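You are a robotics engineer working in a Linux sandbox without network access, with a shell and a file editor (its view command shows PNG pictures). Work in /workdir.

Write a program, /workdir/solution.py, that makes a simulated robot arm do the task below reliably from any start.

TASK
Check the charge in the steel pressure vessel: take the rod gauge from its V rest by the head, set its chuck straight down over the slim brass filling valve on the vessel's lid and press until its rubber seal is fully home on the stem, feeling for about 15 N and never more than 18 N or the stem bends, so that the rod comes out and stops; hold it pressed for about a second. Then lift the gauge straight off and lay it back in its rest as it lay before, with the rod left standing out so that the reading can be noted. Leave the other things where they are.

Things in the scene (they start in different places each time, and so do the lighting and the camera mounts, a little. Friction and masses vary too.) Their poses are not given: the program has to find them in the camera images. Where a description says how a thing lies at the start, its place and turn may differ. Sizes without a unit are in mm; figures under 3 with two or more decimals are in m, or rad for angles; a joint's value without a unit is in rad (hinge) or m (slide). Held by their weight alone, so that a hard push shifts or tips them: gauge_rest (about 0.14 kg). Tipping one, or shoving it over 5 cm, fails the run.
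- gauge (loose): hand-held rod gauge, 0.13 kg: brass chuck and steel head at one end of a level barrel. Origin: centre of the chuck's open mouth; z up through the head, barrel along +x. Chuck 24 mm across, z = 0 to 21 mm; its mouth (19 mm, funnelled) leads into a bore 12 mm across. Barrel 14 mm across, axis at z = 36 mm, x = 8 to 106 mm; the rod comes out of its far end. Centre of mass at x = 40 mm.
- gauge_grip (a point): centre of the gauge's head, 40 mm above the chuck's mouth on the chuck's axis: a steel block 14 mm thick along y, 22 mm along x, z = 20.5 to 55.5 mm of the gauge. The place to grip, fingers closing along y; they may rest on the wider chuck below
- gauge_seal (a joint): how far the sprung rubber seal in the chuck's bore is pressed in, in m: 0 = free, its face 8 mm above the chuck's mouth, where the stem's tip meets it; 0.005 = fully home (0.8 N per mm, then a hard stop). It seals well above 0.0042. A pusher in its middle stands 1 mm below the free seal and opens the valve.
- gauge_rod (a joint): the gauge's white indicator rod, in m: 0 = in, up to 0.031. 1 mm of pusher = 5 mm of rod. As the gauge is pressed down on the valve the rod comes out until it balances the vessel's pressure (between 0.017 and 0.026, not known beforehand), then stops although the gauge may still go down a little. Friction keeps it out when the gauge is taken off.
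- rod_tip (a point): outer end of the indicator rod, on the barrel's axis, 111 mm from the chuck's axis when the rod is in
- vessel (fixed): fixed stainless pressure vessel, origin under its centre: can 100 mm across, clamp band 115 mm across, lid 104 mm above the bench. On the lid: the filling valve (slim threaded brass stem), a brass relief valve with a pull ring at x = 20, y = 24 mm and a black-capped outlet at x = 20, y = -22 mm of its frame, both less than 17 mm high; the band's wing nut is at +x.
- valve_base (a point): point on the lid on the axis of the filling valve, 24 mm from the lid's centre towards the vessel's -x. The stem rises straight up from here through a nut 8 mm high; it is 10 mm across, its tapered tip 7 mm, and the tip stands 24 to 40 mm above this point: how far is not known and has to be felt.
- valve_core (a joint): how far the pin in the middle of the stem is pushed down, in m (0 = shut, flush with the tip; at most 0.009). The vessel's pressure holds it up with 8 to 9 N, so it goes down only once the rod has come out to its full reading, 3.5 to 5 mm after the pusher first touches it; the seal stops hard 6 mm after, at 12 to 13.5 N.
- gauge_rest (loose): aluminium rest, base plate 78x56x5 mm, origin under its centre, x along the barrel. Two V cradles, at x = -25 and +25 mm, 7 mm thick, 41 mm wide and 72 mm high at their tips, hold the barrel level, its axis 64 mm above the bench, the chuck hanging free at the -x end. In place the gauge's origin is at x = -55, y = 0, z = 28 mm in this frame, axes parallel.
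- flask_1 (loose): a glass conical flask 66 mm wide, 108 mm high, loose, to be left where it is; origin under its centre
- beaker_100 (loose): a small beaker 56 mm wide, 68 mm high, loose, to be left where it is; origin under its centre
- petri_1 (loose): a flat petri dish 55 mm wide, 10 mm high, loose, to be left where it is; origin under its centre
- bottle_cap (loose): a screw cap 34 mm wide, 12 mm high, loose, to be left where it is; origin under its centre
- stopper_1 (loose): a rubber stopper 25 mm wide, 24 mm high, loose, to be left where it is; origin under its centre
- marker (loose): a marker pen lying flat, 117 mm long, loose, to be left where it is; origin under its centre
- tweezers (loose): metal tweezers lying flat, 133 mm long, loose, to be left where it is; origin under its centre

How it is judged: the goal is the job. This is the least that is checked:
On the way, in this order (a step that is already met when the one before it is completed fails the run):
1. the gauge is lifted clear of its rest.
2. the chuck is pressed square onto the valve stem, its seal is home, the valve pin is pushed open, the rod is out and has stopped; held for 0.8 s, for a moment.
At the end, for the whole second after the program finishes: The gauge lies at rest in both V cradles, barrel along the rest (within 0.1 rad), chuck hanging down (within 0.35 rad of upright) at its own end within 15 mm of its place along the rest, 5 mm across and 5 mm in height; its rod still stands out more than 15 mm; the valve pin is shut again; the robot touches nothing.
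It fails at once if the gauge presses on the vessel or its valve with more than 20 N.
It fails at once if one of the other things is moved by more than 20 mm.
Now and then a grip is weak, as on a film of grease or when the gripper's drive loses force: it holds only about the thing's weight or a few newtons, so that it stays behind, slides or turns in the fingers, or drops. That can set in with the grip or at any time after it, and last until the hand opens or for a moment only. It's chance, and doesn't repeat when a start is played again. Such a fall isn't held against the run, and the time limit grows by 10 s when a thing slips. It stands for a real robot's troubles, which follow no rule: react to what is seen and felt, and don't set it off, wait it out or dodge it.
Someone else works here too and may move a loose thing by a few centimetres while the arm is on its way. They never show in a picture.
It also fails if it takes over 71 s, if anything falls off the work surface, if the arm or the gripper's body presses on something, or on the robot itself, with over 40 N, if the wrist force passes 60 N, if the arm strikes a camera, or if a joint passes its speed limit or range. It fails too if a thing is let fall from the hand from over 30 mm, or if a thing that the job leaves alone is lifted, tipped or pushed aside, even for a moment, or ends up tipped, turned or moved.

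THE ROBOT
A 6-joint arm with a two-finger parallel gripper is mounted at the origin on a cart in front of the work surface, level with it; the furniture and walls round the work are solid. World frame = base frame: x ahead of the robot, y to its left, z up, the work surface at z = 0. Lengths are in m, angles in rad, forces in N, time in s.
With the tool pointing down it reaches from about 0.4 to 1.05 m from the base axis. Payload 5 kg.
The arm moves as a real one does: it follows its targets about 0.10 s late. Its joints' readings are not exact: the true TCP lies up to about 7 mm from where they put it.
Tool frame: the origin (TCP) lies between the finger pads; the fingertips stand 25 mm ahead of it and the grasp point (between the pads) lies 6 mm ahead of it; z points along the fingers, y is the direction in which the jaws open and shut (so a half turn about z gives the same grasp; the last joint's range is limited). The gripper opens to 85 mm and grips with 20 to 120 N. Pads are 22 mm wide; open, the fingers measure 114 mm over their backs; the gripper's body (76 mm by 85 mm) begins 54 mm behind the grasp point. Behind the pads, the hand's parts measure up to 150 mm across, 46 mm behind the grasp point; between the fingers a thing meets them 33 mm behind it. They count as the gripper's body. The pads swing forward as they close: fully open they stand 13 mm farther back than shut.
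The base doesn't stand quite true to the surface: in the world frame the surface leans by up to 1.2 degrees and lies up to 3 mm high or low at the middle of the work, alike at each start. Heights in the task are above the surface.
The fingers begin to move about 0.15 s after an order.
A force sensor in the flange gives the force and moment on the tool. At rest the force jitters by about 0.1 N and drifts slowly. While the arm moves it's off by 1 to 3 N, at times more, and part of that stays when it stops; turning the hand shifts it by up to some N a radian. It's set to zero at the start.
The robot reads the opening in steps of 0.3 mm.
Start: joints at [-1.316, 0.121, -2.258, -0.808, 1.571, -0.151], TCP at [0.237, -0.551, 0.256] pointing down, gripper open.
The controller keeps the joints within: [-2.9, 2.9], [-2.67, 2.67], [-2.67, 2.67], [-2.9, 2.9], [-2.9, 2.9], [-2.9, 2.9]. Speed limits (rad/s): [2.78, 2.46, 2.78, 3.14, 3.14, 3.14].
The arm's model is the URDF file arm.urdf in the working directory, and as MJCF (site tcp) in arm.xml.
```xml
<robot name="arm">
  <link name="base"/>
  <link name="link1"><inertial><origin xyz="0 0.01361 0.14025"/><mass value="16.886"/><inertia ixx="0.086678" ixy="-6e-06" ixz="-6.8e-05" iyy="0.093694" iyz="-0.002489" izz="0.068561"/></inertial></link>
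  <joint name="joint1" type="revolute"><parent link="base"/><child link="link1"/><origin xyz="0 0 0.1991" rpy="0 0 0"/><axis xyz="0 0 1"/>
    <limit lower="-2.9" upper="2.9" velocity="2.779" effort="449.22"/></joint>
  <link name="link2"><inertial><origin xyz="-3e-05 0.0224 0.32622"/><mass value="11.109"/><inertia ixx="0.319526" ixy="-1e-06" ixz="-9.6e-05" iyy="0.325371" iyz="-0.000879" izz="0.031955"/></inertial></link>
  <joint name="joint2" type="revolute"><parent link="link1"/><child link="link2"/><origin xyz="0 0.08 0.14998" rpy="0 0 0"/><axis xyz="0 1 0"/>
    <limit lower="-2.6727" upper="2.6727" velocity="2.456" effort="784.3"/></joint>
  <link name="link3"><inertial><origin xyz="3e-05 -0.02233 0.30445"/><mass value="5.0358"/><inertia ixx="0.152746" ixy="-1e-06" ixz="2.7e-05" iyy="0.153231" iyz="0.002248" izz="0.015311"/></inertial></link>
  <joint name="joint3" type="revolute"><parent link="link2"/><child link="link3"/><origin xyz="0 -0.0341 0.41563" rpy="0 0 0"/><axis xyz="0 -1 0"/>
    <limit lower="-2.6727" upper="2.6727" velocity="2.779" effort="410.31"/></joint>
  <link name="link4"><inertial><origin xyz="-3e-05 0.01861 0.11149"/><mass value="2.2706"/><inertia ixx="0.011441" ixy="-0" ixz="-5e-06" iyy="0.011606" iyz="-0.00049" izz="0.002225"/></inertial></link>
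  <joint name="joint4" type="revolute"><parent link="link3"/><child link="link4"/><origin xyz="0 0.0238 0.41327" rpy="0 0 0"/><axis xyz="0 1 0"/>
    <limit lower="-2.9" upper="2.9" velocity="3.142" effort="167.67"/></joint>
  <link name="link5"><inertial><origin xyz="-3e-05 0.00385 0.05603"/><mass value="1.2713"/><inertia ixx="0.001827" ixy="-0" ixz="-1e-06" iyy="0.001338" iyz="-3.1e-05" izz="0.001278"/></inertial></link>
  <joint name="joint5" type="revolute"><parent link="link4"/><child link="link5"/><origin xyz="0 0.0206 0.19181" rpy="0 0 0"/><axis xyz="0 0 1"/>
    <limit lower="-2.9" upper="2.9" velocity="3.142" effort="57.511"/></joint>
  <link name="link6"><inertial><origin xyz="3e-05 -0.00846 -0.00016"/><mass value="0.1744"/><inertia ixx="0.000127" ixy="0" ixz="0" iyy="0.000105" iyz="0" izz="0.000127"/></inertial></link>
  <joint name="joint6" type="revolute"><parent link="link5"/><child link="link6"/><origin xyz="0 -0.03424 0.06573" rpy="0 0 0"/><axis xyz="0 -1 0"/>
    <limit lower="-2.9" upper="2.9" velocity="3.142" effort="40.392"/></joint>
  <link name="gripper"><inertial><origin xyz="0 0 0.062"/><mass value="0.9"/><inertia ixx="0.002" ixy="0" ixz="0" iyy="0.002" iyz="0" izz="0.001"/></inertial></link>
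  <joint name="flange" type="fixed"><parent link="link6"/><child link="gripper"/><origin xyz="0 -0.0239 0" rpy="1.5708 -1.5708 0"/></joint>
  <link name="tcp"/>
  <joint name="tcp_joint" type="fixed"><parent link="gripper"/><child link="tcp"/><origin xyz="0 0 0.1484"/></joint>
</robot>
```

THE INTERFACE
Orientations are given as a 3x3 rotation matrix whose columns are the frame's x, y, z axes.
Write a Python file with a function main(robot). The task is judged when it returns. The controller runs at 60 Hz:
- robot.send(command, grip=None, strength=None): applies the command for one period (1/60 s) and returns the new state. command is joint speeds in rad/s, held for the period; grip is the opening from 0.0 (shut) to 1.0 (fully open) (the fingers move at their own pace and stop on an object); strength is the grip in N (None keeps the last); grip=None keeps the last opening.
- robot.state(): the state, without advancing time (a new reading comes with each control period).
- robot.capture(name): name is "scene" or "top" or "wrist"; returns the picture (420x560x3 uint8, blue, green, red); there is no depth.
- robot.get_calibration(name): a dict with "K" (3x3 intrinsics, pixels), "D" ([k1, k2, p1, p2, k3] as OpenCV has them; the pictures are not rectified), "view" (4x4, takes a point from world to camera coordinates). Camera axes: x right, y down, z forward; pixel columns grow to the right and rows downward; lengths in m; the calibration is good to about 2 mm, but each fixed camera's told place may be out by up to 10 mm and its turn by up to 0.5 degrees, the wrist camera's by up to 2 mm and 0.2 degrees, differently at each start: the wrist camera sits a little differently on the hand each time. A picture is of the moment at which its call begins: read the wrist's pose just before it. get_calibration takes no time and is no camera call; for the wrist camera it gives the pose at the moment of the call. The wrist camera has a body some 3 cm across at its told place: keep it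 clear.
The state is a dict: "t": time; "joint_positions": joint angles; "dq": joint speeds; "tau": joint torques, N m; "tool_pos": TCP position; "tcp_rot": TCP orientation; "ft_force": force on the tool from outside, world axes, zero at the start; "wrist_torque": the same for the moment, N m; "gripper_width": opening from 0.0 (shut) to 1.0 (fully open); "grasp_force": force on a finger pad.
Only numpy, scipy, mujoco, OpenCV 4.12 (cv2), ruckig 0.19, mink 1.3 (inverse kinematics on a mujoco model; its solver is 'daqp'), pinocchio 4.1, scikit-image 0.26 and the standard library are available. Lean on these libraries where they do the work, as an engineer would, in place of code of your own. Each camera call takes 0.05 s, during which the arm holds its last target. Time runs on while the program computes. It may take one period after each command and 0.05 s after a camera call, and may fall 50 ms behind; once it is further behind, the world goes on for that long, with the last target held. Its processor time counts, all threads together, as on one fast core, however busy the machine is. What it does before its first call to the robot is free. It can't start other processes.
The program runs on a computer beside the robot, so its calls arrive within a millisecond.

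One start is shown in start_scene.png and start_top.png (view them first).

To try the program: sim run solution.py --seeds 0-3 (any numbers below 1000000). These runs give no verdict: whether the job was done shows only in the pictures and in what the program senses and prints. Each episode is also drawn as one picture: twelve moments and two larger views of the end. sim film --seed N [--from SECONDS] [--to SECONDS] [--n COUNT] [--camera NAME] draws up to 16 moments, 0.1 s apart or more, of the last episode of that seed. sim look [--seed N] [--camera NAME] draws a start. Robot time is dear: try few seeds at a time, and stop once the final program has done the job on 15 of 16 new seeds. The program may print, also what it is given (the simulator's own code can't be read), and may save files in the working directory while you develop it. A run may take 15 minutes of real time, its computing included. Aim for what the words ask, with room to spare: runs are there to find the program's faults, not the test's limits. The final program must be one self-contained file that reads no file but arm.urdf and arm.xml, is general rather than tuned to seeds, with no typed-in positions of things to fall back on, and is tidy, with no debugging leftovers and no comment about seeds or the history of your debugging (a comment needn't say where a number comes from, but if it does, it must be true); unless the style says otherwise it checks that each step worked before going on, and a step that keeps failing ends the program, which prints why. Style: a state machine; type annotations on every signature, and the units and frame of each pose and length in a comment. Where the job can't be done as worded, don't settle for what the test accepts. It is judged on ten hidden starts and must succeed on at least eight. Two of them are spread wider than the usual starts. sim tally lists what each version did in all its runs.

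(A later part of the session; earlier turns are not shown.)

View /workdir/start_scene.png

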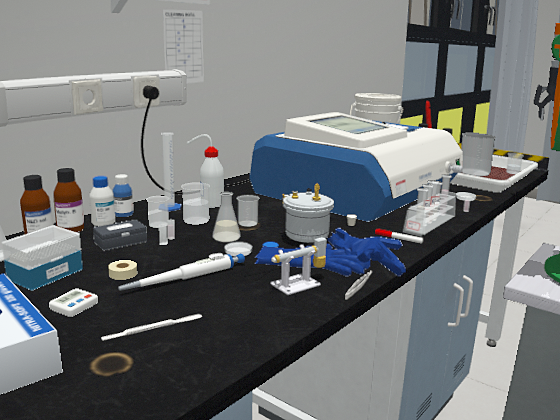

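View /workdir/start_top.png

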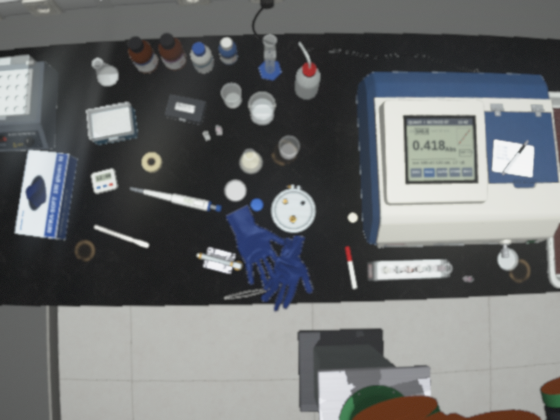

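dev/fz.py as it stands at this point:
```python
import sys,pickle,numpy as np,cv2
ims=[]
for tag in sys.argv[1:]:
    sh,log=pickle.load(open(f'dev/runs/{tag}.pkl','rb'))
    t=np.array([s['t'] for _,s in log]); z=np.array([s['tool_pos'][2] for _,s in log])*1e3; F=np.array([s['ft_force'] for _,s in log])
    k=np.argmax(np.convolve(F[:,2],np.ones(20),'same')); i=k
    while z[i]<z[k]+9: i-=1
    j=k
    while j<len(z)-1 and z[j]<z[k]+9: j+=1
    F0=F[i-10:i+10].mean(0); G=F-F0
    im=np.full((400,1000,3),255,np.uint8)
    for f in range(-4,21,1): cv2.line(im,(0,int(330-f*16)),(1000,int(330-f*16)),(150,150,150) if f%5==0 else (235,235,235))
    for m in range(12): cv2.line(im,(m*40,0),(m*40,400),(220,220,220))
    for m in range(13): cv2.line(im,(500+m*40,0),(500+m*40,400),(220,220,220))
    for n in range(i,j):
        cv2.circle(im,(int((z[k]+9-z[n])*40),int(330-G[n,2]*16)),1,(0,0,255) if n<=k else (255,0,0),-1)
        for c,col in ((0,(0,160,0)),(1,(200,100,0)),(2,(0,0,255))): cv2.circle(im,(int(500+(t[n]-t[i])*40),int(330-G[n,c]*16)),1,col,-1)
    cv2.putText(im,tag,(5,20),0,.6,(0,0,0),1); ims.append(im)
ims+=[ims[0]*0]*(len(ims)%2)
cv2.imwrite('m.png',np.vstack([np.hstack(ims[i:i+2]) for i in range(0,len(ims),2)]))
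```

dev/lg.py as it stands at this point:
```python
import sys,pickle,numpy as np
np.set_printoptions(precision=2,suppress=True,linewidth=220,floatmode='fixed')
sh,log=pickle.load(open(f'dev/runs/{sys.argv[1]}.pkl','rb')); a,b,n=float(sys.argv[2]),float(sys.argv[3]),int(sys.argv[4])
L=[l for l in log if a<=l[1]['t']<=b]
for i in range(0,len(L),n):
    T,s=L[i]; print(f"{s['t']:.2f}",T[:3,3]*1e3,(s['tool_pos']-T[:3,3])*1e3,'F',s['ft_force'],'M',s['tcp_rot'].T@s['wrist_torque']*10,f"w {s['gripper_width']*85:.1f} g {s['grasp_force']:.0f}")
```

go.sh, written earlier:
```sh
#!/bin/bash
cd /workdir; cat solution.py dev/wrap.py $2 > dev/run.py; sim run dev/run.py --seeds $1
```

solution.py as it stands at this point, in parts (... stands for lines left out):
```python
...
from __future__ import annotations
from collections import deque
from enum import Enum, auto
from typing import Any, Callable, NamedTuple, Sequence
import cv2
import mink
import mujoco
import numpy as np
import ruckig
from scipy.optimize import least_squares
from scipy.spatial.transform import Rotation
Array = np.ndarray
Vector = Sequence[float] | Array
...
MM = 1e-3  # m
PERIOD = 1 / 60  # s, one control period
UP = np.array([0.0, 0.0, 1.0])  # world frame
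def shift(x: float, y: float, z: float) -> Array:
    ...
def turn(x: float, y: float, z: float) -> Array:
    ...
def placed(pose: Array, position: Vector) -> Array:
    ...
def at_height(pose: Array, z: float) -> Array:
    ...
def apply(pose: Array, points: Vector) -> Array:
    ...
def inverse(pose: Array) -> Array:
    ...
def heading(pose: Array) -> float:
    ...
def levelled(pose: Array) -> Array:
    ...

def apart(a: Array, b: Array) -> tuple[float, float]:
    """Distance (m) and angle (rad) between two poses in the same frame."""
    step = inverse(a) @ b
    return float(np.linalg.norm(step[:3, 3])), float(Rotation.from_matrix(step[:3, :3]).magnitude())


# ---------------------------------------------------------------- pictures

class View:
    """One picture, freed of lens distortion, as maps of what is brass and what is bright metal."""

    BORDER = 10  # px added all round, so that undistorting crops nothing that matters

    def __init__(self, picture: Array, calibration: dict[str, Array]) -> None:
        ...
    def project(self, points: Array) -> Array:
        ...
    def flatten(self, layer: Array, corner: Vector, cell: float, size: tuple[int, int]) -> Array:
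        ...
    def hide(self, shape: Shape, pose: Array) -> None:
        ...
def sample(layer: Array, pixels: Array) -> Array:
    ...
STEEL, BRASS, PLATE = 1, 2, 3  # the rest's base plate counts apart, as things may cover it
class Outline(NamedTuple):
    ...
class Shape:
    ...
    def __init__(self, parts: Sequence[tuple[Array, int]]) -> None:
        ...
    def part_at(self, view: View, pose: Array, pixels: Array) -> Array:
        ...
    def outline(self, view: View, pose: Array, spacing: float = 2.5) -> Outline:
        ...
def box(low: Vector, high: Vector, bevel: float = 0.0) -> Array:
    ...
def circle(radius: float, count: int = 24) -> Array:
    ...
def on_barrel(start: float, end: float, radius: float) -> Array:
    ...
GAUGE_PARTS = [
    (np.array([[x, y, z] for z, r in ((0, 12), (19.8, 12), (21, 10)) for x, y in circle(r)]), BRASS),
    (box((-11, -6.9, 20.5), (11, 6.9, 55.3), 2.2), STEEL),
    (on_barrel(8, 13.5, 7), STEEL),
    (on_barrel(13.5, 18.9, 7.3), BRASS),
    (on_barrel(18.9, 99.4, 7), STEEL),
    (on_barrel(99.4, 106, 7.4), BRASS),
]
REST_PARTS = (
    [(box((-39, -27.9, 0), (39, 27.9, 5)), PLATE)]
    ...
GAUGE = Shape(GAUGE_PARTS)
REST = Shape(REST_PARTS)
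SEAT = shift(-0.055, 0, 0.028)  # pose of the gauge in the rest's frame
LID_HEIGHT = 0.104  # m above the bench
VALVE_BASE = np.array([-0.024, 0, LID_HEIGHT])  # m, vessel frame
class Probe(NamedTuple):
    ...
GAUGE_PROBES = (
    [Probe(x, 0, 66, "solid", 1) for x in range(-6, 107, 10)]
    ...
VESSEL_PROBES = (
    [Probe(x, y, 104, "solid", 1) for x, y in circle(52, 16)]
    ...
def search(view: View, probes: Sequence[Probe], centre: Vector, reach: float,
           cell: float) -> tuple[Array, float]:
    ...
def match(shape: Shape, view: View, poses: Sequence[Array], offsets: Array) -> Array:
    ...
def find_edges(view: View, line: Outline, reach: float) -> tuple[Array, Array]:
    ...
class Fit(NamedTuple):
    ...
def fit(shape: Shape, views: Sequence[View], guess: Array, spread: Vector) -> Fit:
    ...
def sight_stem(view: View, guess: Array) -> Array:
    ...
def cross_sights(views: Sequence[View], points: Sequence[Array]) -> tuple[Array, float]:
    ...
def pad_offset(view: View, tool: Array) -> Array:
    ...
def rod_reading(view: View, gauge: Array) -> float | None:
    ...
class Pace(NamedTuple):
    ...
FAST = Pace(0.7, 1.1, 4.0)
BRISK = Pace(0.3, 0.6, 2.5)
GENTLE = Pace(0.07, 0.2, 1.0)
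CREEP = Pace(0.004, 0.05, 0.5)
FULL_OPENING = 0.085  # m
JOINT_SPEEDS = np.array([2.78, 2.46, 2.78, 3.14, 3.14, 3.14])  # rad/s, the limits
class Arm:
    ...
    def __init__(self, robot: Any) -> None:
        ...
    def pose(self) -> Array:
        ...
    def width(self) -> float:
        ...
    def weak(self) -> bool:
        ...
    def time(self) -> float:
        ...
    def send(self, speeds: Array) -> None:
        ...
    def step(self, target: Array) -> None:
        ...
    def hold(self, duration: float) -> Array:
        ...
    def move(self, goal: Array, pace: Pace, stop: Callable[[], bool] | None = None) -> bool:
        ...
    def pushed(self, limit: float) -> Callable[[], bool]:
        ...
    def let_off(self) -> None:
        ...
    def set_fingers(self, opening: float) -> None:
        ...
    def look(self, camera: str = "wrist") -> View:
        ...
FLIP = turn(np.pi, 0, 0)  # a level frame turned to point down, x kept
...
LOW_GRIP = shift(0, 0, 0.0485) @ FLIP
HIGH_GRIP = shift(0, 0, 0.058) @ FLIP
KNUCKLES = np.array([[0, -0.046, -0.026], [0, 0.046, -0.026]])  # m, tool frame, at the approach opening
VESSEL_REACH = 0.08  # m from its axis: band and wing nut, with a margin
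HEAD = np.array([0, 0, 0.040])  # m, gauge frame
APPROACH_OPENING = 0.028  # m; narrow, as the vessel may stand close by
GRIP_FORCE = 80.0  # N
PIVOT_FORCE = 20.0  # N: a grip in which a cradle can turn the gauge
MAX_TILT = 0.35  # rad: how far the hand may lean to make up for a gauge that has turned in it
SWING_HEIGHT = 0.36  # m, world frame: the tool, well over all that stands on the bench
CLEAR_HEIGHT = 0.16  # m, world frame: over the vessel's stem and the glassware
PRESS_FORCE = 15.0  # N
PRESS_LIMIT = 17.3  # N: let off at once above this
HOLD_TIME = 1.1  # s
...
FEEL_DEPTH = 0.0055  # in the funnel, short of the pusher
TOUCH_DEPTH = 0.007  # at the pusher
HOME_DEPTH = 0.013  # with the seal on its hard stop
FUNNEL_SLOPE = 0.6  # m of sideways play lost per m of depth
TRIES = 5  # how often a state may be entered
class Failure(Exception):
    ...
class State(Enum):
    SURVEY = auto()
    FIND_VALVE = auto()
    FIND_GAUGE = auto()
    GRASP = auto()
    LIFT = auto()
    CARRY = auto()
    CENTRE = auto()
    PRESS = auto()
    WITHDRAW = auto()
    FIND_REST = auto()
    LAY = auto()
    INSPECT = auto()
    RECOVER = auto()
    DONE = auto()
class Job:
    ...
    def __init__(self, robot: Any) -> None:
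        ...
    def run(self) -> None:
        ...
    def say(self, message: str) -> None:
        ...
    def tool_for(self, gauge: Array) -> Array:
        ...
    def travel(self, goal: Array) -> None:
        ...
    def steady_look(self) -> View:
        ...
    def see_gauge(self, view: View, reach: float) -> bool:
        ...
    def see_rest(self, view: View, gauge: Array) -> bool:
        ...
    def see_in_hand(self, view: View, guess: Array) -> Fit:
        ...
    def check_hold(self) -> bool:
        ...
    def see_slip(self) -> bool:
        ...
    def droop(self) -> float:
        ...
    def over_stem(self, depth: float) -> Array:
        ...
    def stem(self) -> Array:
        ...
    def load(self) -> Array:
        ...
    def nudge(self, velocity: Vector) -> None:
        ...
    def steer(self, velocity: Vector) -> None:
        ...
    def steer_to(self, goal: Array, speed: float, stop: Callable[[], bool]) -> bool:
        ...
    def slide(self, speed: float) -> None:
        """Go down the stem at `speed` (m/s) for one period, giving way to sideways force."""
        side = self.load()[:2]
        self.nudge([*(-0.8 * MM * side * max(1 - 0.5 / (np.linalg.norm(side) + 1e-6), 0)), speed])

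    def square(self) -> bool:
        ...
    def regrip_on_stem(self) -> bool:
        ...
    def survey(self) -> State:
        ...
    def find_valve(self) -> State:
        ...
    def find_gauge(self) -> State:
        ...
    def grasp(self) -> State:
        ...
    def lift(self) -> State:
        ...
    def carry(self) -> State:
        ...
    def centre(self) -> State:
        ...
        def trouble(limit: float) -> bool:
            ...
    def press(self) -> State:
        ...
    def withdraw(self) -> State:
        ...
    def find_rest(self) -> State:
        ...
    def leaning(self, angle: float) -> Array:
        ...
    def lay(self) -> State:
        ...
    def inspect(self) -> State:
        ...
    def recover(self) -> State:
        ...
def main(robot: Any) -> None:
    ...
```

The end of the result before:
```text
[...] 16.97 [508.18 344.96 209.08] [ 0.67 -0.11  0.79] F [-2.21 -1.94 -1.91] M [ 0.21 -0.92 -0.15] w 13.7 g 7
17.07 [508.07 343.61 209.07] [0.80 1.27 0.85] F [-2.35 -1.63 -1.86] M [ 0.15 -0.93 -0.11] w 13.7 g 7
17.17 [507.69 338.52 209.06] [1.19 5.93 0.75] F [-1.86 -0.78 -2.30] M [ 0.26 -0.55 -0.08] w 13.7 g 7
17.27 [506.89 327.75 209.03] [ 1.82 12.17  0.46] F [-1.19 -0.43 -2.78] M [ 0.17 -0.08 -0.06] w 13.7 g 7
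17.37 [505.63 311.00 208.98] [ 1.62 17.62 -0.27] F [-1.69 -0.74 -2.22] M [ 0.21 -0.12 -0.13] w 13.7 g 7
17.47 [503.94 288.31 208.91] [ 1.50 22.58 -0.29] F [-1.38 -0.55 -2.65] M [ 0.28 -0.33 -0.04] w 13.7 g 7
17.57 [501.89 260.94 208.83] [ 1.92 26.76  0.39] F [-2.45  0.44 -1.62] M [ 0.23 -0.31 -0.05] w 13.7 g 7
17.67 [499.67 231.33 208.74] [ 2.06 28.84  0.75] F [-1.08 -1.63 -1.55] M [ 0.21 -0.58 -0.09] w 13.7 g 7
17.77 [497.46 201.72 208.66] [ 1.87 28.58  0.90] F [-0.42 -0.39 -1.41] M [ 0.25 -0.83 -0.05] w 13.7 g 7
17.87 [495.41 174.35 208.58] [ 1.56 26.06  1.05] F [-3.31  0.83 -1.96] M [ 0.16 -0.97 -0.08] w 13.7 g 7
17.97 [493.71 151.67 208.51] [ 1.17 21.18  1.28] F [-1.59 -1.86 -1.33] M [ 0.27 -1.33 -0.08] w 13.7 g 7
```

```bash
cd /workdir && python dev/fz.py 7358 1046 8577 1922; python dev/lg.py 7358 48.6 51.2 3
```

View /workdir/m.png

```text
48.61 [507.37 343.63 165.76] [2.16 1.35 2.59] F [-1.53 -1.40 12.98] M [-0.21 -2.14 -0.07] w 12.9 g 81
48.66 [507.37 343.63 165.74] [2.19 1.36 2.63] F [-1.62 -1.81 13.50] M [-0.02 -2.28 -0.07] w 12.9 g 81
48.71 [507.37 343.63 165.73] [2.20 1.36 2.65] F [-1.79 -1.81 13.18] M [-0.25 -2.22 -0.06] w 12.9 g 81
48.76 [507.37 343.63 165.71] [2.18 1.38 2.64] F [-1.72 -1.48 13.27] M [-0.23 -2.18  0.01] w 12.9 g 81
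48.81 [507.37 343.63 165.70] [2.17 1.38 2.63] F [-1.90 -1.86 13.36] M [-0.06 -2.27 -0.05] w 12.9 g 81
48.86 [507.37 343.62 165.68] [2.18 1.36 2.64] F [-1.75 -1.79 12.92] M [-0.03 -2.30  0.02] w 12.9 g 81
48.91 [507.37 343.62 165.67] [2.17 1.39 2.63] F [-1.59 -1.73 13.41] M [-0.07 -2.21 -0.10] w 12.9 g 81
48.96 [507.37 343.62 165.65] [2.19 1.40 2.65] F [-1.69 -2.06 13.62] M [ 0.07 -2.41 -0.03] w 12.9 g 81
49.01 [507.37 343.62 165.64] [2.18 1.39 2.66] F [-2.09 -1.72 13.82] M [ 0.14 -2.36 -0.00] w 12.9 g 81
49.06 [507.37 343.62 165.62] [2.18 1.36 2.62] F [-1.93 -1.50 13.37] M [ 0.05 -2.35 -0.12] w 12.9 g 81
49.11 [507.37 343.62 165.61] [2.18 1.36 2.63] F [-1.86 -1.62 13.36] M [ 0.08 -2.39 -0.14] w 12.9 g 81
49.16 [507.37 343.62 165.59] [2.18 1.36 2.62] F [-1.70 -1.84 13.34] M [ 0.29 -2.43 -0.10] w 12.9 g 81
49.21 [507.37 343.62 165.58] [2.20 1.36 2.65] F [-1.77 -1.70 13.29] M [ 0.17 -2.41 -0.18] w 12.9 g 81
49.26 [507.37 343.62 165.56] [2.17 1.37 2.63] F [-1.81 -1.75 13.30] M [ 0.09 -2.52 -0.14] w 12.9 g 81
49.31 [507.37 343.62 165.55] [2.18 1.36 2.65] F [-1.97 -1.78 13.74] M [ 0.22 -2.39 -0.05] w 12.9 g 81
49.36 [507.37 343.62 165.53] [2.16 1.40 2.63] F [-2.19 -1.68 13.42] M [ 0.31 -2.59 -0.03] w 12.9 g 81
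49.41 [507.37 343.62 165.52] [2.20 1.37 2.66] F [-1.84 -1.66 13.89] M [ 0.48 -2.58 -0.07] w 12.9 g 81
49.46 [507.37 343.62 165.50] [2.23 1.39 2.69] F [-2.32 -1.74 14.21] M [ 0.78 -2.74 -0.05] w 12.9 g 81
49.51 [507.37 343.62 165.50] [2.22 1.39 2.68] F [-2.23 -1.90 14.67] M [ 0.99 -3.05 -0.01] w 12.9 g 81
49.56 [507.37 343.62 165.50] [2.20 1.36 2.63] F [-2.48 -2.21 14.50] M [ 1.23 -3.19 -0.09] w 12.9 g 81
49.61 [507.37 343.62 165.50] [2.20 1.36 2.63] F [-2.55 -2.16 14.87] M [ 1.35 -3.37 -0.08] w 12.9 g 81
49.66 [507.37 343.62 165.50] [2.20 1.39 2.64] F [-2.41 -2.22 14.73] M [ 1.26 -3.25 -0.08] w 12.9 g 81
49.71 [507.37 343.62 165.50] [2.19 1.34 2.60] F [-2.10 -2.07 14.42] M [ 1.25 -3.25 -0.10] w 12.9 g 81
49.76 [507.37 343.62 165.50] [2.18 1.40 2.65] F [-2.44 -1.88 14.80] M [ 1.33 -3.23 -0.05] w 12.9 g 81
49.81 [507.37 343.62 165.50] [2.22 1.38 2.66] F [-2.45 -2.37 14.29] M [ 1.20 -3.16 -0.04] w 12.9 g 81
49.86 [507.37 343.62 165.50] [2.25 1.37 2.68] F [-2.42 -2.39 14.73] M [ 1.29 -3.34 -0.12] w 12.9 g 81
49.91 [507.37 343.62 165.50] [2.21 1.35 2.63] F [-2.24 -2.04 14.62] M [ 1.19 -3.14  0.03] w 12.9 g 81
49.96 [507.37 343.62 165.50] [2.23 1.38 2.67] F [-2.53 -2.06 14.68] M [ 1.29 -3.20 -0.09] w 12.9 g 81
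50.01 [507.37 343.62 165.50] [2.22 1.39 2.65] F [-2.44 -2.26 14.41] M [ 1.28 -3.27 -0.18] w 12.9 g 81
50.06 [507.37 343.62 165.50] [2.22 1.41 2.67] F [-2.38 -2.19 14.74] M [ 1.16 -3.15  0.05] w 12.9 g 81
50.11 [507.37 343.62 165.50] [2.20 1.38 2.64] F [-2.64 -2.22 14.58] M [ 1.24 -3.24 -0.01] w 12.9 g 81
50.16 [507.37 343.62 165.50] [2.21 1.37 2.64] F [-2.31 -2.04 14.90] M [ 1.31 -3.27 -0.06] w 12.9 g 81
50.21 [507.37 343.62 165.50] [2.18 1.36 2.63] F [-2.58 -2.11 14.67] M [ 1.28 -3.28 -0.09] w 12.9 g 81
50.26 [507.37 343.62 165.50] [2.20 1.37 2.64] F [-2.18 -2.44 14.63] M [ 1.28 -3.30 -0.11] w 12.9 g 81
50.31 [507.37 343.62 165.50] [2.18 1.38 2.61] F [-2.30 -2.13 14.68] M [ 1.24 -3.19 -0.08] w 12.9 g 81
50.36 [507.37 343.62 165.50] [2.16 1.36 2.60] F [-2.42 -2.06 14.61] M [ 1.27 -3.27 -0.16] w 12.9 g 81
50.41 [507.37 343.62 165.50] [2.20 1.40 2.66] F [-2.42 -2.11 14.72] M [ 1.17 -3.16 -0.00] w 12.9 g 81
50.46 [507.37 343.62 165.50] [2.18 1.39 2.63] F [-1.96 -2.28 14.44] M [ 1.15 -3.26 -0.05] w 12.9 g 81
50.51 [507.37 343.62 165.50] [2.22 1.38 2.66] F [-2.36 -1.97 14.53] M [ 1.15 -3.16 -0.08] w 12.9 g 81
50.56 [507.37 343.62 165.50] [2.21 1.38 2.63] F [-2.48 -2.11 14.86] M [ 1.29 -3.23 -0.09] w 12.9 g 81
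50.66 [507.37 343.62 165.50] [2.20 1.36 2.64] F [-2.28 -1.86 14.35] M [ 1.15 -3.25 -0.08] w 12.9 g 81
50.71 [507.37 343.62 165.50] [2.23 1.41 2.70] F [-2.55 -2.08 14.93] M [ 1.24 -3.25 -0.02] w 12.9 g 81
50.76 [507.37 343.62 165.50] [2.21 1.40 2.66] F [-2.56 -2.39 14.66] M [ 1.28 -3.25 -0.08] w 12.9 g 81
50.81 [507.37 343.62 165.50] [2.20 1.39 2.64] F [-2.47 -2.06 14.79] M [ 1.27 -3.25 -0.06] w 12.9 g 81
50.86 [507.37 343.62 165.50] [2.20 1.37 2.63] F [-2.53 -1.75 14.50] M [ 1.30 -3.23 -0.05] w 12.9 g 81
50.91 [507.69 343.76 166.92] [1.89 1.25 1.24] F [-2.23 -2.18 14.44] M [ 1.22 -3.31 -0.17] w 12.9 g 81
50.96 [507.68 343.74 167.12] [1.90 1.26 1.07] F [-2.65 -2.02 12.45] M [ 1.37 -3.36 -0.08] w 12.9 g 80
51.01 [507.67 343.72 167.32] [1.89 1.26 0.99] F [-2.32 -2.14 10.46] M [ 1.23 -3.27 -0.12] w 12.9 g 80
51.06 [507.66 343.70 167.52] [1.87 1.24 0.94] F [-1.31 -1.46  8.99] M [-1.19 -1.65 -0.08] w 12.9 g 80
51.11 [507.67 343.70 167.72] [1.79 1.23 0.88] F [-0.27 -1.06  9.40] M [-3.09 -0.16 -0.08] w 12.9 g 80
51.16 [507.71 343.70 167.92] [1.76 1.22 0.95] F [-0.09 -1.32  9.35] M [-3.22 -0.15 -0.10] w 12.9 g 80
```

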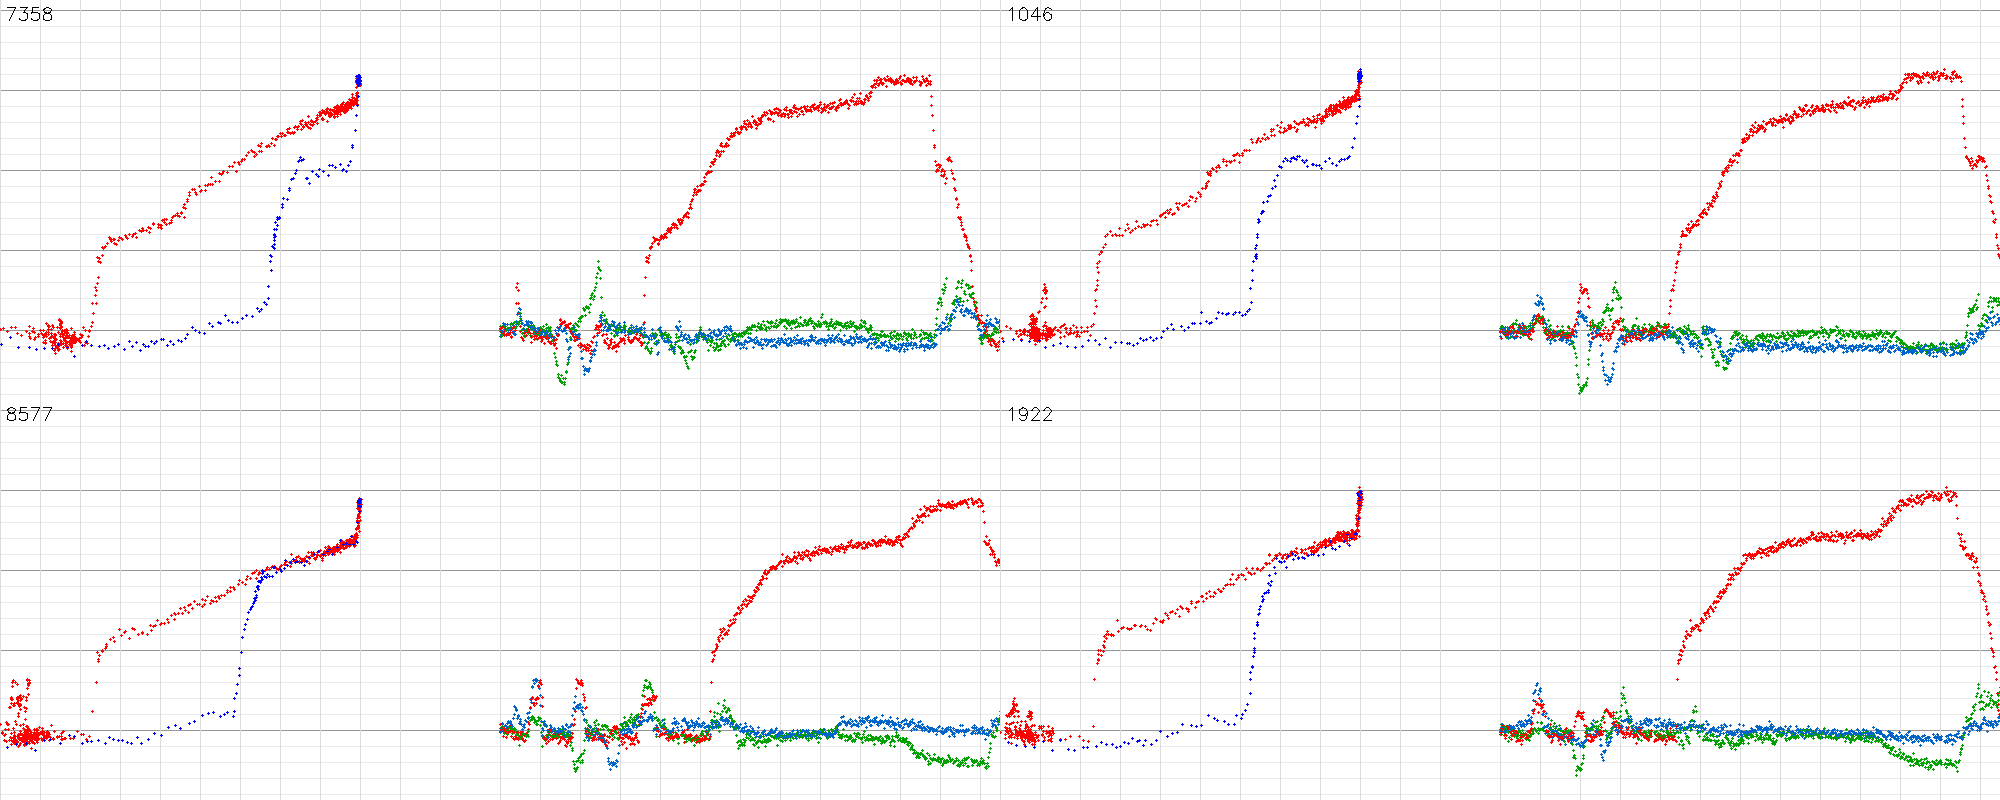

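```bash
cd /workdir && cat > dev/xy.py <<'E'
import sys,pickle,numpy as np
np.set_printoptions(precision=2,suppress=True,linewidth=220,floatmode='fixed')
for tag in sys.argv[1:]:
    sh,log=pickle.load(open(f'dev/runs/{tag}.pkl','rb'))
    t=np.array([s['t'] for _,s in log]); P=np.array([s['tool_pos']+s['tcp_rot'][:,2]*.04 for _,s in log])*1e3; F=np.array([s['ft_force'] for _,s in log]); T=np.array([a[:3,3]+a[:3,2]*.04 for a,_ in log])*1e3
    k=np.argmax(np.convolve(F[:,2],np.ones(20),'same')); i=k
    while F[i-3:i+3,2].mean()>F[k,2]-13: i-=1
    i0=i-50; F0=F[i-20:i-8].mean(0); R=log[i][1]['tcp_rot']@np.diag([1,-1,-1]); print(tag)
    for n in list(range(i0,i+110,10))+[k]: print(f' {t[n]-t[i]:5.2f}',(P[n]-P[i-25])@R,(T[n]-T[i-25])@R,(F[n-2:n+3].mean(0)-F0)@R)
E
python dev/xy.py 7358 1046 8577 1922
```

```text
7358
 -0.88 [-0.37  1.46  0.32] [-0.22  0.07 -0.04] [ 0.27 -0.14 -0.33]
 -0.72 [-0.10  0.17  0.05] [-0.08 -0.06 -0.00] [ 0.10  0.06 -0.47]
 -0.55 [ 0.01 -0.04  0.06] [-0.02 -0.02  0.06] [ 0.07 -0.10 -0.12]
 -0.33 [-0.03  0.01 -0.04] [ 0.03  0.02 -0.21] [-0.02  0.02 -0.15]
 -0.17 [ 0.03  0.06 -0.13] [ 0.08  0.04 -0.68] [-0.01  0.05 -0.08]
  0.00 [ 0.18 -0.11 -0.60] [ 0.10  0.09 -1.23] [-0.45  0.79  3.49]
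  0.17 [ 0.43 -0.51 -0.76] [ 0.05  0.16 -1.73] [-0.55  0.86  5.85]
  0.33 [ 0.61 -0.49 -1.07] [ 0.01  0.19 -2.23] [-0.77  0.21  6.09]
  0.50 [ 0.76 -0.47 -1.48] [-0.00  0.20 -2.73] [-0.78  0.23  6.47]
  0.67 [ 0.83 -0.55 -1.91] [-0.05  0.21 -3.23] [-1.25  0.89  6.95]
  0.83 [ 0.90 -0.67 -2.25] [-0.13  0.27 -3.73] [-0.04  0.90  7.22]
  1.00 [ 1.00 -0.70 -2.59] [-0.17  0.36 -4.23] [-0.89  1.72  7.68]
  1.17 [ 1.09 -0.91 -2.82] [-0.26  0.51 -4.73] [-1.09  1.47  8.54]
  1.33 [ 1.05 -0.85 -3.17] [-0.35  0.62 -5.23] [-0.46  0.36  9.30]
  1.50 [ 1.06 -0.82 -3.61] [-0.35  0.62 -5.73] [-0.63  0.45 10.06]
  1.67 [ 1.05 -0.88 -4.04] [-0.39  0.66 -6.23] [-0.49  0.84 10.82]
  6.45 [ 1.07 -0.86 -7.14] [-0.90  0.74 -9.51] [-1.19  0.31 16.15]
1046
 -0.88 [-0.04 -0.06  0.37] [-0.09 -0.09  0.51] [ 0.01 -0.08 -0.38]
 -0.72 [ 0.04 -0.07  0.14] [-0.05 -0.05  0.53] [-0.04 -0.02  0.06]
 -0.50 [ 0.03 -0.05  0.11] [-0.02 -0.02  0.24] [-0.26 -0.04 -0.01]
 -0.33 [ 0.02  0.01 -0.25] [ 0.02  0.01 -0.24] [ 0.09 -0.15 -0.04]
 -0.17 [ 0.10 -0.06 -0.82] [ 0.05  0.04 -0.74] [-0.03 -0.06  0.06]
  0.00 [ 0.19 -0.30 -1.05] [ 0.06  0.10 -1.23] [0.02 0.52 2.65]
  0.17 [ 0.38 -0.48 -1.17] [ 0.06  0.12 -1.74] [-0.40  0.33  5.07]
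  0.33 [ 0.54 -0.45 -1.63] [ 0.05  0.12 -2.24] [-0.10  0.19  6.14]
  0.50 [ 0.61 -0.44 -2.19] [ 0.05  0.12 -2.74] [-0.59  0.33  6.64]
  0.67 [ 0.61 -0.53 -2.65] [ 0.04  0.12 -3.24] [-0.74  0.91  7.06]
  0.83 [ 0.68 -0.66 -2.96] [ 0.02  0.14 -3.74] [0.22 0.55 7.54]
  1.00 [ 0.74 -0.73 -3.37] [ 0.03  0.17 -4.24] [0.01 1.77 8.15]
  1.17 [ 0.84 -0.76 -3.78] [ 0.02  0.32 -4.74] [-0.75  1.60  9.03]
  1.33 [ 0.94 -0.93 -3.98] [-0.07  0.45 -5.24] [-1.64  2.30 10.07]
  1.50 [ 0.87 -0.84 -4.39] [-0.21  0.60 -5.74] [-1.22  0.53 10.62]
  1.67 [ 0.87 -0.86 -4.70] [-0.25  0.61 -6.24] [-0.91  0.45 11.15]
  6.65 [ 0.92 -0.83 -7.63] [-0.59  0.76 -9.20] [-1.17  1.30 15.93]
8577
 -0.88 [ 0.00  0.28 -0.55] [-0.03 -0.02  0.85] [ 0.04 -0.04  0.24]
 -0.67 [-0.08  0.23 -0.38] [-0.02 -0.03  0.77] [ 0.14 -0.10  0.33]
 -0.50 [-0.08  0.19 -0.25] [-0.00 -0.02  0.30] [-0.04  0.08  0.23]
 -0.33 [ 0.12 -0.31  0.20] [-0.01  0.05 -0.36] [0.09 0.12 0.08]
 -0.17 [ 0.20 -0.40 -0.69] [-0.06  0.21 -1.12] [-0.01 -0.10  0.01]
  0.00 [ 0.22 -0.46 -1.58] [-0.12  0.39 -1.75] [-0.31 -0.37  1.16]
  0.17 [ 0.13 -0.22 -2.03] [-0.13  0.44 -2.27] [ 0.02 -1.21  5.85]
  0.33 [ 0.03  0.02 -2.67] [-0.12  0.40 -2.77] [ 0.31 -1.77  6.69]
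  0.50 [ 0.06 -0.02 -3.26] [-0.08  0.29 -3.27] [ 0.16 -1.38  7.13]
  0.67 [ 0.09 -0.11 -3.76] [-0.07  0.26 -3.77] [-0.15 -0.07  7.85]
  0.83 [ 0.11 -0.15 -4.21] [-0.08  0.29 -4.27] [-0.47  0.42  8.39]
  1.00 [ 0.10 -0.10 -4.69] [-0.09  0.31 -4.77] [-0.48 -0.02  8.65]
  1.17 [ 0.10 -0.15 -5.13] [-0.10  0.32 -5.27] [-0.73  0.36  9.34]
  1.33 [ 0.10 -0.14 -5.62] [-0.13  0.36 -5.76] [-0.65  0.23 10.18]
  1.50 [ 0.11 -0.15 -6.01] [-0.16  0.39 -6.17] [-0.61  0.16 10.59]
  1.67 [ 0.10 -0.13 -6.38] [-0.17  0.41 -6.52] [-0.67  0.11 10.77]
  6.60 [ 0.08 -0.21 -8.36] [-0.33  0.50 -8.57] [-0.68  1.67 14.79]
1922
 -0.88 [ 0.01 -0.07  0.40] [-0.06 -0.22  0.50] [-0.05  0.16  0.20]
 -0.72 [-0.02  0.01 -0.03] [-0.04 -0.13  0.48] [ 0.15 -0.02 -0.03]
 -0.50 [-0.00  0.01 -0.03] [-0.01 -0.04  0.25] [0.04 0.09 0.03]
 -0.33 [ 0.00 -0.08  0.06] [ 0.01  0.04 -0.28] [ 0.02  0.14 -0.17]
 -0.17 [ 0.01 -0.21 -0.32] [ 0.03  0.19 -0.95] [0.07 0.06 0.14]
  0.00 [-0.06  0.44 -1.66] [ 0.06  0.24 -1.48] [-0.22 -0.13  2.68]
  0.17 [-0.03  0.30 -1.91] [ 0.07  0.25 -1.97] [-0.26  0.44  5.79]
  0.33 [-0.02  0.17 -2.23] [ 0.07  0.27 -2.47] [-0.13 -0.15  6.70]
  0.50 [-0.01  0.26 -2.84] [ 0.08  0.24 -2.97] [-0.22 -0.34  6.92]
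  0.67 [-0.04  0.26 -3.39] [ 0.08  0.24 -3.47] [-0.22  0.37  7.41]
  0.83 [-0.01  0.23 -3.83] [ 0.08  0.25 -3.97] [-0.43  0.50  7.99]
  1.00 [ 0.01  0.23 -4.34] [ 0.08  0.28 -4.47] [-0.44  0.61  8.59]
  1.17 [-0.02  0.21 -4.77] [ 0.08  0.33 -4.97] [-0.25  0.65  9.10]
  1.33 [-0.01  0.23 -5.21] [ 0.08  0.38 -5.47] [-0.44  0.85  9.93]
  1.50 [-0.01  0.19 -5.61] [ 0.07  0.45 -5.95] [-0.49  0.83 10.35]
  1.67 [-0.01  0.25 -6.04] [ 0.06  0.51 -6.35] [-0.50  0.51 11.05]
  6.82 [-0.02  0.14 -8.30] [ 0.05  0.66 -8.74] [-0.82  2.06 14.99]
```

```bash
cd /workdir && python - <<'E'
s=open('solution.py').read()
def rep(a,b,n=1):
    global s
    assert s.count(a)==n,(a,s.count(a))
    s=s.replace(a,b)
rep('''        """Go down the stem at `speed` (m/s) for one period, giving way to sideways force."""
        side = self.load()[:2]
        self.nudge([*(-0.8 * MM * side * max(1 - 0.5 / (np.linalg.norm(side) + 1e-6), 0)), speed])
''','''        """Go down the stem's axis at `speed` (m/s) for one period, giving way to sideways force."""
        side = self.load()[:2]
        give = 0.8 * MM * side * max(1 - 0.5 / (np.linalg.norm(side) + 1e-6), 0)  # m/s, gauge frame
        back = np.clip(2.5 * self.stem()[:2], -1.5 * MM, 1.5 * MM)  # m/s, gauge frame
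        self.nudge([*(-give - back), speed])
''')
open('solution.py','w').write(s)
E
dev/go.sh 63; (cat dev/h_weak.py; echo "_G0=13.87"; echo "def _hack(job): _weak(job,'carry',1.2,0.6)") > dev/h.py; dev/go.sh 3 dev/h.py; python dev/xy.py 1046 7358;  python dev/fz.py 7358 1046
```

View /workdir/m.png

```text
seed 63: ran (46.14 s, 1.46 s of it while the program computed)
  peaks (forces smoothed over 0.04 s; joint_speed as a share of its limit): {'wrist_N': 12.3, 'joint_speed': 0.61}
  printed:
    tag 1046
      3.4 s     [survey] [-0.2 -1.1  1.5]
      6.2 s     [find_valve] [533.  283.7 130.2]
     10.2 s     [find_gauge] [512.6, 70.4, 25.0, 1.3, 0.7, 82.5][-52.4, 0.3, 29.1, 0.5, 0.5, 0.0]
     12.4 s     [grasp] [-0.3, 0.2, 49.2, 0.0, -0.1, -0.4]
     23.1 s     [centre] [533.7 282.9 130.1]
     30.3 s  seal home, held at 14.3 N (at most 14.8 N)
     30.3 s     [press] [-0.24  0.13 13.5 ]
     35.9 s     [find_rest] [519.5, 122.8, -4.3, 0.8, 0.1, 82.7]
     44.4 s  gauge back within 1.0 mm of its place; the rod stands out 20 mm
     44.4 s     [inspect] [519.7, 122.6, -4.2, 0.8, 0.1, 82.9][0.6, -0.5, 0.6, -0.5, 0.3, 0.1]
seed 63 drawn, picture: /workdir/pics/film_30_63.png
1 run
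seed 3: ran (46.8 s, 1.75 s of it while the program computed)
  peaks (forces smoothed over 0.04 s; joint_speed as a share of its limit): {'wrist_N': 13.27, 'joint_speed': 0.65}
  printed:
    tag 7358
      3.5 s     [survey] [ 0.4  0.2 -0.5]
      6.3 s     [find_valve] [507.2 344.8 131.9]
     10.3 s     [find_gauge] [560.5, 83.2, 23.3, 1.1, 0.8, 76.6][-57.6, -0.0, 28.4, 0.2, 0.5, 0.1]
     12.4 s     [grasp] [-0.1, 0.0, 49.0, 0.0, -0.1, -0.2]
     14.5 s     << weak
     15.1 s     >> weak over
     16.6 s  the gauge slipped; it now droops by 0.01 rad in the hand
     16.6 s     [recover] [-0.6, 0.2, 48.6, 0.0, -0.8, -0.3]
     23.1 s     [centre] [508.  344.2 131.9]
     30.5 s  seal home, held at 14.7 N (at most 14.8 N)
     30.5 s     [press] [-0.39  0.43 13.59]
     36.3 s     [find_rest] [573.2, 139.2, -5.6, 0.9, 0.4, 76.7]
     45.0 s  gauge back within 0.6 mm of its place; the rod stands out 22 mm
     45.0 s     [inspect] [573.2, 139.0, -5.6, 0.9, 0.4, 76.6][0.1, -0.6, -0.0, -0.7, 0.0, -0.1]
seed 3 drawn, picture: /workdir/pics/film_31_3.png
1 run
1046
 -0.88 [-0.24  0.53  0.31] [-0.12 -0.05  0.27] [ 0.14 -0.16 -0.17]
 -0.72 [ 0.00 -0.08  0.09] [-0.06 -0.05  0.27] [-0.11  0.26 -0.25]
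 -0.50 [0.04 0.03 0.00] [-0.02 -0.01  0.22] [-0.22 -0.03 -0.03]
 -0.33 [-0.03  0.07 -0.14] [ 0.02  0.01 -0.24] [-0.04 -0.09  0.03]
 -0.17 [ 0.04  0.02 -0.65] [ 0.06  0.03 -0.72] [-0.10  0.13  0.10]
  0.00 [ 0.09 -0.11 -1.12] [ 0.09  0.07 -1.20] [0.08 0.41 1.35]
  0.17 [ 0.21 -0.37 -1.20] [ 0.09  0.19 -1.71] [-0.34  0.45  4.17]
  0.33 [ 0.52 -0.41 -1.38] [ 0.01  0.40 -2.21] [-0.58  0.31  5.64]
  0.50 [ 0.73 -0.50 -1.57] [-0.20  0.65 -2.71] [-0.18  0.32  6.24]
  0.67 [ 0.44  0.05 -2.28] [-0.36  0.81 -3.21] [ 0.33 -0.61  6.75]
  0.83 [ 0.34  0.17 -2.81] [-0.40  0.75 -3.71] [ 0.29 -0.07  7.41]
  1.00 [ 0.36  0.08 -3.27] [-0.47  0.73 -4.21] [0.30 0.60 7.95]
  1.17 [ 0.38  0.08 -3.73] [-0.55  0.77 -4.71] [0.26 0.95 8.57]
  1.33 [ 0.36  0.08 -4.16] [-0.62  0.79 -5.21] [0.35 0.64 9.32]
  1.50 [ 0.37  0.11 -4.60] [-0.70  0.80 -5.71] [0.23 0.54 9.98]
  1.67 [ 0.43  0.14 -5.05] [-0.79  0.81 -6.19] [ 0.17  0.40 10.53]
  5.80 [ 0.40  0.05 -7.72] [-1.44  0.59 -8.92] [ 0.07  2.02 14.11]
7358
 -0.88 [0.62 2.56 0.86] [ 0.09  1.35 -0.04] [ 0.60 -3.79 -0.62]
 -0.72 [-0.04  1.57  0.25] [-0.07  0.18 -0.11] [-0.23 -0.31 -1.44]
 -0.55 [ 0.02  0.17 -0.03] [-0.01  0.00 -0.04] [-0.25  0.24 -0.28]
 -0.38 [ 0.04  0.03 -0.00] [0.01 0.01 0.04] [ 0.04  0.06 -0.16]
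 -0.17 [ 0.02 -0.00 -0.00] [ 0.03  0.01 -0.28] [-0.17  0.21 -0.60]
  0.00 [ 0.07 -0.02 -0.02] [ 0.04  0.03 -0.78] [-0.31  0.07 -0.24]
  0.17 [ 0.28 -0.30 -0.27] [ 0.02  0.14 -1.34] [-0.51  0.35  3.87]
  0.33 [ 0.33 -0.41 -0.83] [-0.06  0.35 -1.84] [-0.47  0.81  4.60]
  0.50 [ 0.49 -0.57 -0.95] [-0.15  0.67 -2.34] [-0.63  0.82  4.78]
  0.67 [ 0.65 -0.79 -0.97] [-0.33  1.00 -2.83] [-0.72  0.79  4.70]
  0.83 [ 0.43 -0.52 -1.45] [-0.49  1.29 -3.33] [ 0.30 -0.06  5.10]
  1.00 [ 0.34 -0.42 -1.78] [-0.49  1.52 -3.83] [ 0.99 -0.64  5.76]
  1.17 [ 0.32 -0.47 -2.19] [-0.43  1.69 -4.33] [ 1.00 -0.80  6.34]
  1.33 [ 0.28 -0.42 -2.70] [-0.35  1.85 -4.83] [ 0.92 -0.75  6.88]
  1.50 [ 0.28 -0.42 -3.15] [-0.26  2.01 -5.33] [ 1.26 -0.87  7.31]
  1.67 [ 0.38 -0.37 -3.54] [-0.21  2.13 -5.84] [ 0.08 -1.85  7.85]
  7.20 [ 0.38 -0.40 -6.69] [-0.69  2.10 -9.11] [-0.20 -1.42 13.00]
```

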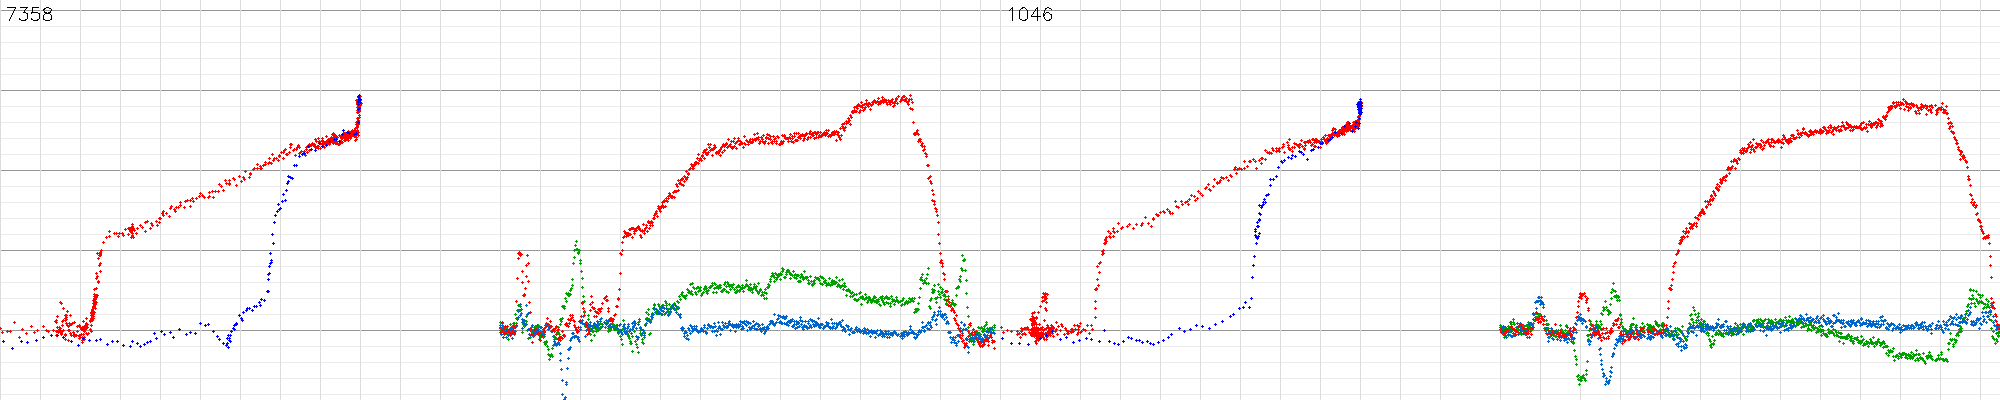

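```bash
cd /workdir && python - <<'E'
s=open('solution.py').read()
def rep(a,b,n=1):
    global s
    assert s.count(a)==n,(a,s.count(a))
    s=s.replace(a,b)
rep('''        side = self.load()[:2]
        give = 0.8 * MM * side * max(1 - 0.5 / (np.linalg.norm(side) + 1e-6), 0)  # m/s, gauge frame
        back = np.clip(2.5 * self.stem()[:2], -1.5 * MM, 1.5 * MM)  # m/s, gauge frame
        self.nudge([*(-give - back), speed])
''','''        give = 0.8 * MM * beyond(self.load()[:2], 0.5)  # m/s, gauge frame
        back = np.clip(3.0 * beyond(self.stem()[:2], 0.25 * MM), -1.5 * MM, 1.5 * MM)  # m/s, gauge frame
        self.nudge([*(-give - back), speed])
''')
rep('''# ---------------------------------------------------------------- pictures
''','''def beyond(vector: Array, slack: float) -> Array:
    """The vector shortened by `slack` (in its own unit), or zero if it is shorter than that."""
    return vector * (1 - slack / max(np.linalg.norm(vector), slack))


# ---------------------------------------------------------------- pictures
''')
open('solution.py','w').write(s)
E
(cat dev/h_weak.py; echo "_G0=13.93"; echo "def _hack(job): _weak(job,'carry',1.2,0.8)") > dev/h.py; dev/go.sh 39 dev/h.py;(cat dev/h_weak.py; echo "_G0=13.85"; echo "def _hack(job): _weak(job,'press',2.0,99)") > dev/h.py; dev/go.sh 54 dev/h.py
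```

```text
seed 39: ran (24.34 s, 0.49 s of it while the program computed)
  peaks (forces smoothed over 0.04 s; joint_speed as a share of its limit): {'wrist_N': 2.29, 'joint_speed': 0.71}
  printed:
    tag 3384
      3.6 s     [survey] [1.1 1.  0.5]
      6.4 s     [find_valve] [423.6 484.7 125.2]
     11.1 s     [find_gauge] [665.5, 72.3, 22.2, 1.2, 0.9, 79.8][-54.3, 0.0, 28.5, 0.2, 0.5, 0.1]
     13.2 s     [grasp] [-0.1, 0.0, 49.0, 0.0, -0.0, -0.2]
     15.3 s     << weak
     16.1 s     >> weak over
     18.1 s  the gauge is no longer in the hand
     19.3 s     [recover] [-0.1, 0.0, 49.0, 0.0, -0.0, -0.2]
     21.7 s  the gauge isn't seen on its rest
     21.7 s     [inspect] [674.8, 125.6, -6.7, 1.0, 0.4, 79.7][0.0, -0.0, 0.0, 0.0, 0.0, -0.0]
     22.0 s  the gauge isn't seen on its rest
     22.0 s     [inspect] [674.8, 125.6, -6.7, 1.0, 0.4, 79.7][0.0, -0.0, 0.0, 0.0, 0.0, -0.0]
     22.3 s  the gauge isn't seen on its rest
     22.3 s     [inspect] [674.8, 125.6, -6.7, 1.0, 0.4, 79.7][0.0, -0.0, 0.0, 0.0, 0.0, -0.0]
     22.6 s  the gauge isn't seen on its rest
     22.6 s     [inspect] [674.8, 125.6, -6.7, 1.0, 0.4, 79.7][0.0, -0.0, 0.0, 0.0, 0.0, -0.0]
     22.9 s  the gauge isn't seen on its rest
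     22.9 s     [inspect] [674.8, 125.6, -6.7, 1.0, 0.4, 79.7][0.0, -0.0, 0.0, 0.0, 0.0, -0.0]
    Stopped: step INSPECT was tried 5 times
seed 39 drawn, picture: /workdir/pics/film_32_39.png
1 run
seed 54: ran (36.54 s, 0.71 s of it while the program computed)
  peaks (forces smoothed over 0.04 s; joint_speed as a share of its limit): {'wrist_N': 7.84, 'joint_speed': 0.58}
  printed:
    tag 4342
      3.5 s     [survey] [ 0.2 -0.9  1.5]
      6.2 s     [find_valve] [573.8 301.7 125.5]
     10.2 s     [find_gauge] [588.8, 66.8, 22.8, 1.1, 0.8, 75.1][-52.8, 0.0, 29.0, 0.2, 0.6, 0.0]
     12.3 s     [grasp] [-0.4, 0.0, 49.0, 0.0, -0.0, -0.2]
     23.3 s     [centre] [574.3 300.6 125.5]
     25.3 s     << weak
     25.8 s  the grip stays weak: gripping anew, the chuck trapped between stem and fingertips
     26.1 s     >> weak over
     27.6 s     [press] [ 0.68 -0.63 10.54]
     30.4 s  the gauge is no longer in the hand
     31.6 s     [recover] [-0.4, 0.0, 49.0, 0.0, -0.0, -0.2]
     33.9 s  the gauge isn't seen on its rest
     33.9 s     [inspect] [602.0, 117.8, -6.3, 0.9, 0.2, 75.0][0.0, -0.0, 0.0, 0.0, 0.0, -0.0]
     34.2 s  the gauge isn't seen on its rest
     34.2 s     [inspect] [602.0, 117.8, -6.3, 0.9, 0.2, 75.0][0.0, -0.0, 0.0, 0.0, 0.0, -0.0]
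     34.6 s  the gauge isn't seen on its rest
     34.6 s     [inspect] [602.0, 117.8, -6.3, 0.9, 0.2, 75.0][0.0, -0.0, 0.0, 0.0, 0.0, -0.0]
     34.9 s  the gauge isn't seen on its rest
     34.9 s     [inspect] [602.0, 117.8, -6.3, 0.9, 0.2, 75.0][0.0, -0.0, 0.0, 0.0, 0.0, -0.0]
     35.2 s  the gauge isn't seen on its rest
     35.2 s     [inspect] [602.0, 117.8, -6.3, 0.9, 0.2, 75.0][0.0, -0.0, 0.0, 0.0, 0.0, -0.0]
    Stopped: step INSPECT was tried 5 times
seed 54 drawn, picture: /workdir/pics/film_33_54.png
1 run
```

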